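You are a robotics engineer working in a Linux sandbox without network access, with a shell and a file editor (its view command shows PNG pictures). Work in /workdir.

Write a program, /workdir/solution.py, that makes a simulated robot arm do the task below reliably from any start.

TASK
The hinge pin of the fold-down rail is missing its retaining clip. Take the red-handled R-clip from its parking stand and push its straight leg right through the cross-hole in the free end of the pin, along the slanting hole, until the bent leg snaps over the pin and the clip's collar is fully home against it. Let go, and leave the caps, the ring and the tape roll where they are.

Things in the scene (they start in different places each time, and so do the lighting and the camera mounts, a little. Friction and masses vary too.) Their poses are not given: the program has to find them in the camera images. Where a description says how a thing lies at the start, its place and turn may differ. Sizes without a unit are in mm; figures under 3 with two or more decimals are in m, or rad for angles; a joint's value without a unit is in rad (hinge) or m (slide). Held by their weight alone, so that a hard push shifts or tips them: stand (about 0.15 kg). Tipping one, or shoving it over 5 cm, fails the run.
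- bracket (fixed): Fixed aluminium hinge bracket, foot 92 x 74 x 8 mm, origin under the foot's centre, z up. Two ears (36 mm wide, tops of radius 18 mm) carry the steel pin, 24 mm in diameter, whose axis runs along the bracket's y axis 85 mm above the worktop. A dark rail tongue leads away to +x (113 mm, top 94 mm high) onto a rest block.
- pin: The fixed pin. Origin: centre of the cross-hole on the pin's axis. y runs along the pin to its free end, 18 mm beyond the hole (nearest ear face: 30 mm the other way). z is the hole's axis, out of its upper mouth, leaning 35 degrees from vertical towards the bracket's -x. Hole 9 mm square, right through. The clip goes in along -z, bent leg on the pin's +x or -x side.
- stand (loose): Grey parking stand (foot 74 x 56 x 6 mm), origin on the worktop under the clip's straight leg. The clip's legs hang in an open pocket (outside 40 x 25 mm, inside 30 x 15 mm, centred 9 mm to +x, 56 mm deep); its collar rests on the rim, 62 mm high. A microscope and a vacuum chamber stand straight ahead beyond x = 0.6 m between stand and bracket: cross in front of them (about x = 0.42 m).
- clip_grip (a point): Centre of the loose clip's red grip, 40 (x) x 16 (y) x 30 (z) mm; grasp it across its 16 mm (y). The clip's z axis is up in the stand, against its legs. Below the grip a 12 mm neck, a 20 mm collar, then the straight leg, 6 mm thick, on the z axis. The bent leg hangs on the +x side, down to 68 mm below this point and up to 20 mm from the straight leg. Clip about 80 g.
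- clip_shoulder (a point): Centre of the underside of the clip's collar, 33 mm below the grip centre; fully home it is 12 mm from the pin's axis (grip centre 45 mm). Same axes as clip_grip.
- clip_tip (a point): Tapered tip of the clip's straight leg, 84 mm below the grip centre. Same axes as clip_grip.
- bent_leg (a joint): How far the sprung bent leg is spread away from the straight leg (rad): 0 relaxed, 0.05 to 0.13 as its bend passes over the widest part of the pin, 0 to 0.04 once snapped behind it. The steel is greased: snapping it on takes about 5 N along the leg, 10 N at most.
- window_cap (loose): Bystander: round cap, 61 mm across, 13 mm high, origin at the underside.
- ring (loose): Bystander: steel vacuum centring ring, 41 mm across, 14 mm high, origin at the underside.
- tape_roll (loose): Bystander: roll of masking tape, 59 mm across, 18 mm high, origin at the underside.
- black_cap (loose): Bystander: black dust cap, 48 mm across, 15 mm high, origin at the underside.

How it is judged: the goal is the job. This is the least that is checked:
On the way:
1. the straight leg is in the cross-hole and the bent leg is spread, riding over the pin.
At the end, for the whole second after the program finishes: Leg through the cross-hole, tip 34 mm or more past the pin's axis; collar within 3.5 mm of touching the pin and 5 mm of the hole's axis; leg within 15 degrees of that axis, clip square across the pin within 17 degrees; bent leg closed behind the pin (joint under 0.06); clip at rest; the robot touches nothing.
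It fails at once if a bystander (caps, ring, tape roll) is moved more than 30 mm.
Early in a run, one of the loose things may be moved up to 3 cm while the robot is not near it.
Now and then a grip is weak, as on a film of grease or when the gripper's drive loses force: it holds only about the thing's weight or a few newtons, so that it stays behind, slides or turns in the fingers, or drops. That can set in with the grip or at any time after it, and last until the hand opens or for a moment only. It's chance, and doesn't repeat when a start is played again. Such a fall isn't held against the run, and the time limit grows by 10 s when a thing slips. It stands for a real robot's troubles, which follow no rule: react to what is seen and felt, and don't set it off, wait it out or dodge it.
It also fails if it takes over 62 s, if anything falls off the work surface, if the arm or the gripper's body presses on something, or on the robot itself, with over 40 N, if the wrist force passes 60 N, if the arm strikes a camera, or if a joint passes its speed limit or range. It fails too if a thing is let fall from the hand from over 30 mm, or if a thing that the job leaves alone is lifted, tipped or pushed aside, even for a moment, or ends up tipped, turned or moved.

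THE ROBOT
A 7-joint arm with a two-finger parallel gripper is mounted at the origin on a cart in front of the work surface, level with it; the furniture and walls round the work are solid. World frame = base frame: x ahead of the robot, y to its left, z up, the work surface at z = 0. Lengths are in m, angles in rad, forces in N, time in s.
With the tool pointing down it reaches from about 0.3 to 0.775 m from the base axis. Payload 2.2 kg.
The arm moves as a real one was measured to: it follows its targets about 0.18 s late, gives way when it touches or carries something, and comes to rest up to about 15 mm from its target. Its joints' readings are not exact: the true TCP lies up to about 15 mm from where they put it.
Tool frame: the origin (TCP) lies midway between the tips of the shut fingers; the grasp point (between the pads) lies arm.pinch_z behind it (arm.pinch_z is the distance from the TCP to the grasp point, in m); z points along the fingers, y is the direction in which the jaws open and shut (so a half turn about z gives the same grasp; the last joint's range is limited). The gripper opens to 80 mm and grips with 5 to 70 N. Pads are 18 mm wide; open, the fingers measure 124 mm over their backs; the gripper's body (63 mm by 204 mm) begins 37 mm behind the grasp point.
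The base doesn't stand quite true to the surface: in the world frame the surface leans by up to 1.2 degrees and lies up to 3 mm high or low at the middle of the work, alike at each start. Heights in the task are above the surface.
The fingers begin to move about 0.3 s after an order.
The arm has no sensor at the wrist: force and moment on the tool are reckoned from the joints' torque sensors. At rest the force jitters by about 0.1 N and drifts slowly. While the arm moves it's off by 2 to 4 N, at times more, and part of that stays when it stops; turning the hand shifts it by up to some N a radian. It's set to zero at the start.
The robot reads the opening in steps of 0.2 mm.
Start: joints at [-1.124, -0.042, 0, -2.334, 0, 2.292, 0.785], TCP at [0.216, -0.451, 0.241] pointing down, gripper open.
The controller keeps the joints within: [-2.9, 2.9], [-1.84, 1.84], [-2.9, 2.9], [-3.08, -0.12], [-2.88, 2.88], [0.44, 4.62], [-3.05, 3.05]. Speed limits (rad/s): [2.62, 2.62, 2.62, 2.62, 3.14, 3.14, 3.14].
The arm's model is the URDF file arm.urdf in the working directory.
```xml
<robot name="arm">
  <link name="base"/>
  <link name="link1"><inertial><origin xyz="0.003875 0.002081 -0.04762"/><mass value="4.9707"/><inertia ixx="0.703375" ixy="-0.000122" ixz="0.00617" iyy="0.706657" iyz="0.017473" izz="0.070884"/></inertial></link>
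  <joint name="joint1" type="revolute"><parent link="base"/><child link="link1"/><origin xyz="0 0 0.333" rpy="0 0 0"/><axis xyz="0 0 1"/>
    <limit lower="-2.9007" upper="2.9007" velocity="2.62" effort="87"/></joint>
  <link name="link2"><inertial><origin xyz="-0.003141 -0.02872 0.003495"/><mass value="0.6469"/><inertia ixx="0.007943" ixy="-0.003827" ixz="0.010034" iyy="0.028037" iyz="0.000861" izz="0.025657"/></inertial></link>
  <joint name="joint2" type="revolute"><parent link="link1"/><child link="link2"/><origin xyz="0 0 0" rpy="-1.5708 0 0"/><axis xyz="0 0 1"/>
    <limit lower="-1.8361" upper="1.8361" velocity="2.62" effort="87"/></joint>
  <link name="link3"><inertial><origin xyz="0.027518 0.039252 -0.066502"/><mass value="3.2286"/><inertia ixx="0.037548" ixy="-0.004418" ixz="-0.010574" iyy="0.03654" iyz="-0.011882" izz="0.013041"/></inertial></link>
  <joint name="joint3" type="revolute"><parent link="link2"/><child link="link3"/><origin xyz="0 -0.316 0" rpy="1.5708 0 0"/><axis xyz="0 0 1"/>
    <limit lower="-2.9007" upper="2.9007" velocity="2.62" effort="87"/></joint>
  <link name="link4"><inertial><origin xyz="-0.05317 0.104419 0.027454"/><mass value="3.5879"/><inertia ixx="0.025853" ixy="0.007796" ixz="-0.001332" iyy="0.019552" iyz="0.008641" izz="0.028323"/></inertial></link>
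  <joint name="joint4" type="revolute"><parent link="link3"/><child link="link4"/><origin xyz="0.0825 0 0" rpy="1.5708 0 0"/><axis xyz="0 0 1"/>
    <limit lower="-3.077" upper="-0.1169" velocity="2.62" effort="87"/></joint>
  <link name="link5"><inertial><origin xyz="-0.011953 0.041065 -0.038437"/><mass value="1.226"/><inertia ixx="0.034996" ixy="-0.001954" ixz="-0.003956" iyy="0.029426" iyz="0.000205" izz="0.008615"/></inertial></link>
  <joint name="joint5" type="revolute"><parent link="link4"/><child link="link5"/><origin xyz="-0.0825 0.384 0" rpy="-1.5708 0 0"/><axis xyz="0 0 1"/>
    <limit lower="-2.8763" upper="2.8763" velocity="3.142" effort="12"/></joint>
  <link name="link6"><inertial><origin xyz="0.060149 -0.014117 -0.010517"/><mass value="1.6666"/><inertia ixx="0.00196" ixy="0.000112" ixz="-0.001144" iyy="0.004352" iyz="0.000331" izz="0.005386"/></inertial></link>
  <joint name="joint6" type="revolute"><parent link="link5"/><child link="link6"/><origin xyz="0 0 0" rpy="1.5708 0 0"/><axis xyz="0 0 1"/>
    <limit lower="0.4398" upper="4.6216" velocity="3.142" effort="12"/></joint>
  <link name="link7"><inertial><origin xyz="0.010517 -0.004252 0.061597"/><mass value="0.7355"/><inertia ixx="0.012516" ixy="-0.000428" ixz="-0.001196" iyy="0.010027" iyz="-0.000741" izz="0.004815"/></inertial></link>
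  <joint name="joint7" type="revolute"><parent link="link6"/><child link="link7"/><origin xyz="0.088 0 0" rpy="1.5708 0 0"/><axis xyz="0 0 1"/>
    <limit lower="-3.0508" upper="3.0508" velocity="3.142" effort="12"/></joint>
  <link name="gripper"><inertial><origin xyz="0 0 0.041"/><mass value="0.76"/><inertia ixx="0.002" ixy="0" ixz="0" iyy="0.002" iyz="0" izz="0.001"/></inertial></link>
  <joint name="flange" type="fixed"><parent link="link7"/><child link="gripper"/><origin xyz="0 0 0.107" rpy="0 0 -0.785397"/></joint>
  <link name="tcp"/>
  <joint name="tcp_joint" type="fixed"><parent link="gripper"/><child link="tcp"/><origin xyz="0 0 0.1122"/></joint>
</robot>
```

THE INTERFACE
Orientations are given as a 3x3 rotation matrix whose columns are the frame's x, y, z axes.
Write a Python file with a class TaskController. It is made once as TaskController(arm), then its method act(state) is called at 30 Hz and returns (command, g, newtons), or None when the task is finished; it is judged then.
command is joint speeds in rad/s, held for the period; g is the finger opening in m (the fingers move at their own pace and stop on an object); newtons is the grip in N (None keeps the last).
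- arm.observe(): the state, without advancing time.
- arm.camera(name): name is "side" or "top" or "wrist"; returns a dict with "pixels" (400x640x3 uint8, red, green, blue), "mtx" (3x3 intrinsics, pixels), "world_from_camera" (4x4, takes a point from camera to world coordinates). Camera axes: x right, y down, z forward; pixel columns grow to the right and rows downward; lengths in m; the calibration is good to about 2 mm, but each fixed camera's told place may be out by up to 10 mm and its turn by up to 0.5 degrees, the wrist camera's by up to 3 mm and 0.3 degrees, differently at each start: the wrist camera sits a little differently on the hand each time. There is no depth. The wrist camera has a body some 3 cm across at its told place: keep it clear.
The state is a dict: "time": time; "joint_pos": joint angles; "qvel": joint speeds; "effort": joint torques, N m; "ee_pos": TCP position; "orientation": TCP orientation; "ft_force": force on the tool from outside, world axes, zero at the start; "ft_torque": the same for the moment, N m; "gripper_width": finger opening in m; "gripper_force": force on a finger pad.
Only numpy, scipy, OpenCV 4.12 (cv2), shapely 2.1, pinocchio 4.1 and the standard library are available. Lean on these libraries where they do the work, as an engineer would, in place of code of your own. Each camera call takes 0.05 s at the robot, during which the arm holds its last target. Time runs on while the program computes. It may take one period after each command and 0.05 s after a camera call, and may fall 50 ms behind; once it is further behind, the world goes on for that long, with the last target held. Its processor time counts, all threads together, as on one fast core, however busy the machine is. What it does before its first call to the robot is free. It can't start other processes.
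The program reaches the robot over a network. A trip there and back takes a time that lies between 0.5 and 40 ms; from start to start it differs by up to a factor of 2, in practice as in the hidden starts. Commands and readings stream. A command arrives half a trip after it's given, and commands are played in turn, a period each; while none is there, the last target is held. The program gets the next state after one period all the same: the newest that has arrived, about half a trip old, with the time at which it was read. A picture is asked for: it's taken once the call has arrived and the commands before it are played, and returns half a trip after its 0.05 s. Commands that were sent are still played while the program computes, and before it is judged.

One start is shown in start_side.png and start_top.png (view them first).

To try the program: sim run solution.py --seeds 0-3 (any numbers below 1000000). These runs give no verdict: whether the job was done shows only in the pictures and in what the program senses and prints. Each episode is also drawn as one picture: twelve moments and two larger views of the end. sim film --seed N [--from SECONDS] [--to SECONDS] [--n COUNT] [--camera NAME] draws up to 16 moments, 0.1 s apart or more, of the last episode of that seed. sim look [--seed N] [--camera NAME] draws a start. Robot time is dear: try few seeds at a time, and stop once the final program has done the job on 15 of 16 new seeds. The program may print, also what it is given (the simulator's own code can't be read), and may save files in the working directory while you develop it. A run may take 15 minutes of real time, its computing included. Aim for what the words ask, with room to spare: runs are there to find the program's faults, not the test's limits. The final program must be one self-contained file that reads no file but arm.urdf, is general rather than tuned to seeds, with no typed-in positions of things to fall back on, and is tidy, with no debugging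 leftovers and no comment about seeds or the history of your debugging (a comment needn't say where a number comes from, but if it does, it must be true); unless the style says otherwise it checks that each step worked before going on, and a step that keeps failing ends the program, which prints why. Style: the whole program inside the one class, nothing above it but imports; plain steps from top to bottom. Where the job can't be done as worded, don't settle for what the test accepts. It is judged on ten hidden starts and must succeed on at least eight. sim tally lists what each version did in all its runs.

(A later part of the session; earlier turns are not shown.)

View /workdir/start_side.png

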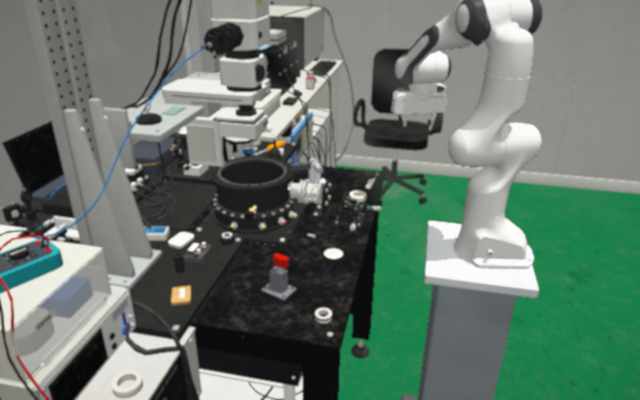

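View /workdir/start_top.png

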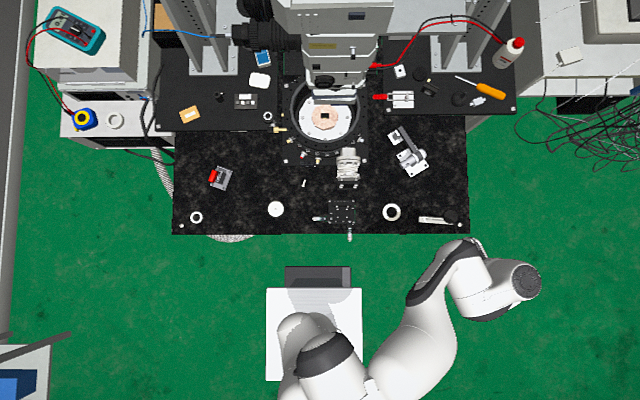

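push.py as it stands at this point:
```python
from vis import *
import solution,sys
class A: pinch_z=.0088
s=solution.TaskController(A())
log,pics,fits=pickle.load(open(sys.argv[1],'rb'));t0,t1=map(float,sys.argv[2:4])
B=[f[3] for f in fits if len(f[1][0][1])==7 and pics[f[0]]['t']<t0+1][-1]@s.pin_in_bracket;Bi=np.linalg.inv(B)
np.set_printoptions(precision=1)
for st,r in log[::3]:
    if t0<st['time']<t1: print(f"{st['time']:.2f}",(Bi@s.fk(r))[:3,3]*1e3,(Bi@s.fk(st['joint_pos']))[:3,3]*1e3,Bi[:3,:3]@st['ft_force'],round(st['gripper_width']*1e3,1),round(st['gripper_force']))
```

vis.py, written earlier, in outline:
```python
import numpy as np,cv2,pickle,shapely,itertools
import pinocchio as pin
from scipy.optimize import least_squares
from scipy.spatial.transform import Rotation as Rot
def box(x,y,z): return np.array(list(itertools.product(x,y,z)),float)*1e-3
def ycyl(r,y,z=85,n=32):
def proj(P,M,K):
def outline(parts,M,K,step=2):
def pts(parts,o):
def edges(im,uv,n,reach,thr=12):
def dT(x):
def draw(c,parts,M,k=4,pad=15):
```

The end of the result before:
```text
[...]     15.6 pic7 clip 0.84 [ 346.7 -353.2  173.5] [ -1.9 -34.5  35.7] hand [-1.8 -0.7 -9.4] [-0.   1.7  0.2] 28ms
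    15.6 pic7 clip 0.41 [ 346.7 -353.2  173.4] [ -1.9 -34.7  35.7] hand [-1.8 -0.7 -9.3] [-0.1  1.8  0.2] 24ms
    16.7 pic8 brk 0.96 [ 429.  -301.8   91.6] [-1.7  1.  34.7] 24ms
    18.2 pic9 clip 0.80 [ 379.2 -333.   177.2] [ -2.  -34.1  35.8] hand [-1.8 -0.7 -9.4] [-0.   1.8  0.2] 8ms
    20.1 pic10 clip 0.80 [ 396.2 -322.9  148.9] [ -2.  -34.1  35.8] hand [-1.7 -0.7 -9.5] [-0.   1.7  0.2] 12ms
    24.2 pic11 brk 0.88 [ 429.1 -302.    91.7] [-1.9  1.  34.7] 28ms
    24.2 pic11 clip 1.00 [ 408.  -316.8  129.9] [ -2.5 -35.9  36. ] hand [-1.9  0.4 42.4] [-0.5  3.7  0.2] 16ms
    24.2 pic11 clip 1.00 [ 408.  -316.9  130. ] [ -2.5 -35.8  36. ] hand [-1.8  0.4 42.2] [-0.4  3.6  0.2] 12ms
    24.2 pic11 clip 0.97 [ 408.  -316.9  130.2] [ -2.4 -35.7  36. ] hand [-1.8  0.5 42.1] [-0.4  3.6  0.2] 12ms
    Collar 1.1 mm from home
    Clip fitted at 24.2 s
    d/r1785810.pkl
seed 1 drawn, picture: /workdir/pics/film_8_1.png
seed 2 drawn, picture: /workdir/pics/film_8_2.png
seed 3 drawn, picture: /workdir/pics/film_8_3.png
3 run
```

View /workdir/pics/film_8_1.png

```bash
cd /workdir; python3 push.py d/r1785845.pkl 17.5 22.6;  cat > ov.py <<'E'
from vis import *
import sys
ims=[]
for a in sys.argv[1:]:
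    f,k=a.split(':');log,pics,fits=pickle.load(open(f'd/{f}.pkl','rb'));i,layers,g,p,sh=max([x for x in fits if x[0]==int(k) and x[1][0][0]=='red'],key=lambda x:x[4]);c=pics[i]
    ims.append(draw(c,[q for l in layers for q in l[1]],np.linalg.inv(c['world_from_camera'])@p,6,8))
tile(ims,4)
E
python3 ov.py r1785845:7 r1785831:7 r1785810:7 r1785845:11
```

View /workdir/m.png

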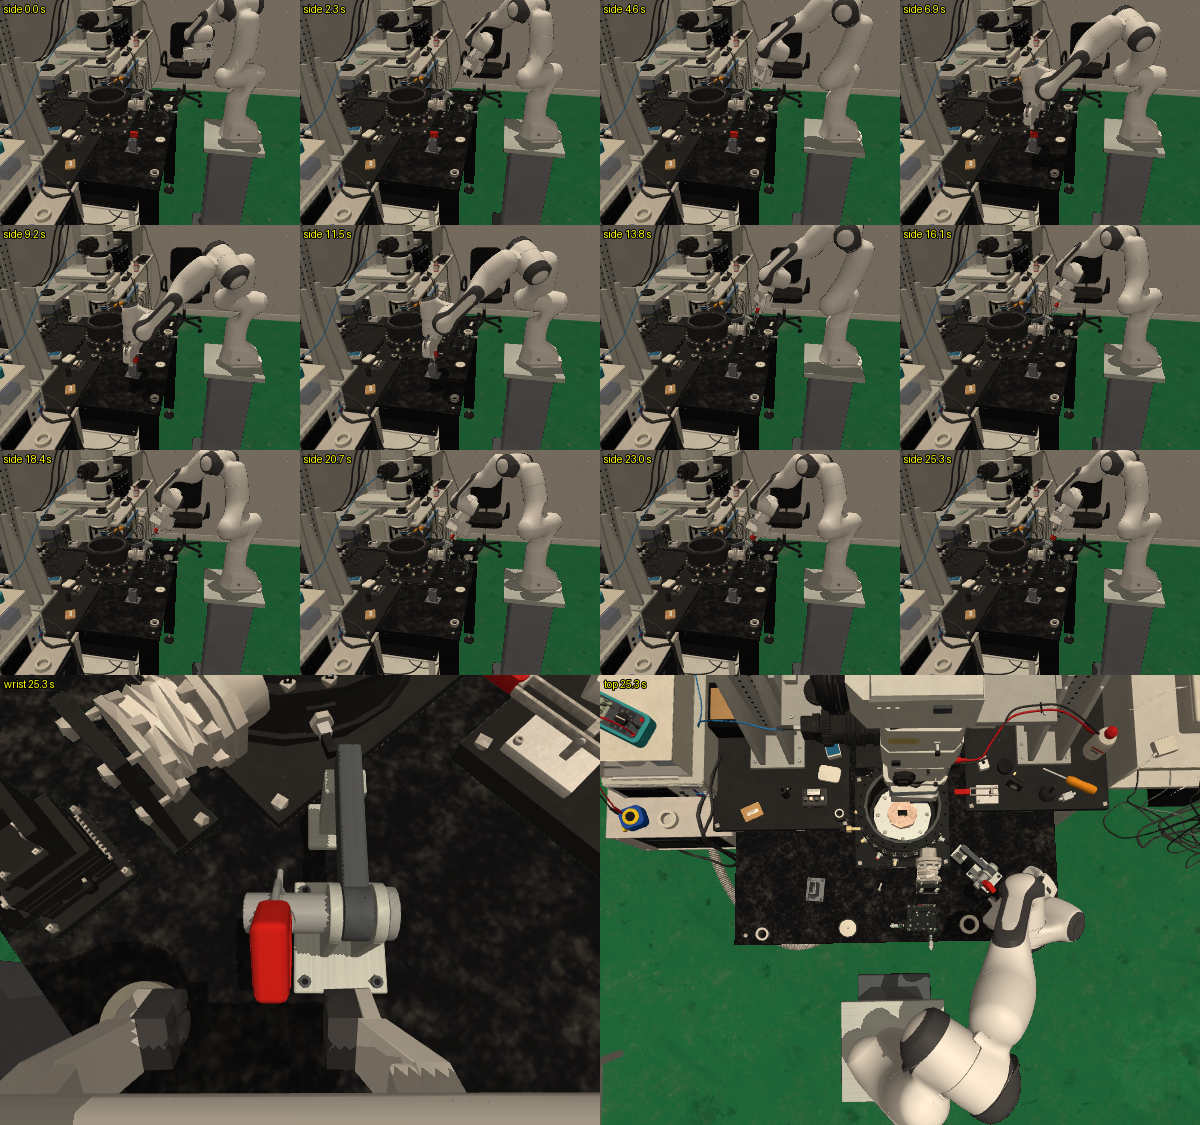

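```text
17.57 [ 1.3 -2.9 94.6] [ 0.5 -1.9 93.7] [1.8 4.3 0.3] 15.7 60
17.67 [ 1.3 -2.9 94.6] [ 0.5 -1.9 93.7] [1.6 4.4 0.1] 15.7 60
17.82 [ 1.3 -2.9 94.1] [ 0.5 -1.9 93.7] [1.8 4.4 0. ] 15.7 60
17.92 [ 1.3 -2.9 92.6] [ 0.5 -2.  93.7] [2.  4.4 0.3] 15.7 60
18.02 [ 1.3 -2.9 91.1] [ 0.8 -2.1 93.5] [1.7 4.7 0.2] 15.7 60
18.12 [ 1.3 -2.9 89.6] [ 1.1 -2.3 92.9] [1.8 3.8 0.3] 15.7 60
18.22 [ 1.3 -2.9 88.1] [ 1.4 -2.5 91.3] [1.6 3.5 1. ] 15.7 60
18.32 [ 1.3 -2.9 86.6] [ 1.5 -2.6 88.9] [1.6 3.  0.5] 15.7 60
18.42 [ 1.3 -2.9 85.1] [ 1.1 -2.5 86.5] [1.9 4.  0.4] 15.7 60
18.52 [ 1.3 -2.9 83.6] [ 0.7 -2.5 84.8] [1.9 4.  0.2] 15.7 60
18.62 [ 1.3 -2.9 82.1] [ 0.4 -2.7 83.7] [ 1.8  3.7 -0.2] 15.7 60
18.72 [ 1.3 -2.9 80.6] [ 0.6 -3.1 82.5] [ 1.6  3.1 -0.3] 15.7 60
18.82 [ 1.3 -2.9 79.1] [ 1.3 -3.4 81.3] [ 1.8  3.2 -0.5] 15.7 60
18.92 [ 1.3 -2.9 77.6] [ 1.5 -3.3 79.6] [1.9 2.7 0.2] 15.7 60
19.02 [ 1.3 -2.9 77.6] [ 1.2 -3.1 77.7] [1.6 2.5 0.1] 15.7 60
19.12 [ 1.3 -2.9 74.6] [ 0.9 -3.1 77.4] [-0.8  3.7  1.3] 15.7 60
19.22 [ 1.3 -2.9 71.6] [ 2.6 -3.9 76.8] [2.1 3.3 0.2] 15.7 60
19.32 [ 1.3 -2.9 68.6] [ 2.4 -3.7 74.1] [ 2.6  3.1 -0.5] 15.7 60
19.42 [ 1.3 -2.9 65.6] [ 1.3 -3.5 69.7] [ 1.9  2.9 -0.9] 15.7 60
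19.52 [ 1.3 -2.9 62.6] [ 0.5 -2.9 65.3] [ 2.6  2.9 -0.1] 15.7 60
19.62 [ 1.3 -2.9 60.6] [ 0.7 -2.5 61.9] [ 2.4  3.3 -0.2] 15.7 60
19.72 [ 1.3 -2.9 60.6] [ 1.2 -2.4 59.8] [ 1.3  4.6 -1.7] 15.7 60
19.87 [ 1.3 -2.9 58.9] [ 1.5 -3.1 60.4] [ 0.9  3.4 -0.3] 15.7 60
19.97 [ 1.3 -2.9 56.4] [ 1.4 -3.1 59.6] [ 1.3  3.6 -0.2] 15.7 60
20.07 [ 1.3 -2.9 53.9] [ 1.2 -2.8 57.3] [2.2 3.9 1.3] 15.7 60
20.17 [ 1.3 -2.9 51.4] [ 2.8 -3.3 55.7] [2.5 4.  0.3] 15.7 60
20.27 [ 1.3 -2.9 48.9] [ 3.6 -3.7 53.8] [3.2 3.5 1.8] 15.7 60
20.37 [ 1.3 -2.9 46.4] [ 3.9 -3.6 52. ] [3.3 3.9 1.2] 15.7 60
20.47 [ 1.3 -2.9 43.9] [ 4.1 -3.4 49.6] [3.7 2.9 0.6] 15.7 60
20.57 [ 1.3 -2.9 41.4] [ 4.1 -3.4 46.3] [4.2 2.5 0.4] 15.7 60
20.67 [ 1.3 -2.9 38.9] [ 4.  -3.2 42.2] [4.4 2.  0.1] 15.7 60
20.77 [ 1.3 -2.9 36.4] [ 3.9 -2.6 38. ] [ 3.5  3.3 -0. ] 15.7 60
20.87 [ 1.3 -2.9 33.9] [ 3.4 -2.7 36.1] [3.4 3.3 0.7] 15.7 60
20.97 [ 1.3 -2.9 31.4] [ 3.4 -3.  36.1] [3.3 4.3 2.6] 15.7 60
21.07 [ 1.3 -2.9 28.9] [ 3.4 -3.4 36. ] [3.3 4.6 5.3] 15.7 60
21.17 [ 1.3 -2.9 26.4] [ 3.4 -3.9 35.9] [3.4 4.5 7. ] 15.7 60
21.27 [ 1.3 -2.9 23.9] [ 3.4 -4.  35.8] [3.6 6.  9.7] 15.7 60
21.37 [ 1.3 -2.9 21.4] [ 3.5 -4.1 35.8] [ 3.1  8.  13.2] 15.7 60
21.47 [ 1.3 -2.9 18.9] [ 3.5 -4.1 35.7] [ 2.9  9.7 16.2] 15.7 60
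21.57 [ 1.3 -2.9 18.3] [ 3.5 -4.1 35.6] [ 3.1 10.9 18.9] 15.7 60
21.67 [ 1.3 -2.9 20.4] [ 3.5 -4.2 35.7] [ 3.2 12.  18.5] 15.7 60
21.77 [ 1.3 -2.9 25. ] [ 3.5 -4.2 35.7] [ 3.  12.1 18.5] 15.7 60
21.87 [ 1.3 -2.9 30.4] [ 3.4 -4.2 35.7] [ 3.8 11.7 17.1] 15.7 60
21.97 [ 1.3 -2.9 34.3] [ 3.3 -4.2 35.8] [ 4.3 11.1 15. ] 15.7 60
22.07 [ 1.3 -2.9 35.6] [ 3.3 -4.2 35.8] [ 5.1  8.7 12. ] 15.7 60
22.17 [ 1.3 -2.9 35.6] [ 3.3 -4.1 35.9] [4.5 5.5 6.7] 15.7 60
22.27 [ 1.3 -2.9 35.6] [ 3.2 -4.  36. ] [4.5 3.8 4.1] 15.7 60
22.37 [ 1.3 -2.9 35.6] [ 3.1 -4.  36. ] [5.1 3.5 3.8] 15.7 60
22.47 [ 1.3 -2.9 35.6] [ 3.  -3.9 36. ] [3.  2.8 0.6] 16.8 0
22.57 [ 1.3 -2.9 35.6] [ 1.8 -3.1 34.7] [3.2 3.4 0.6] 25.0 0
```

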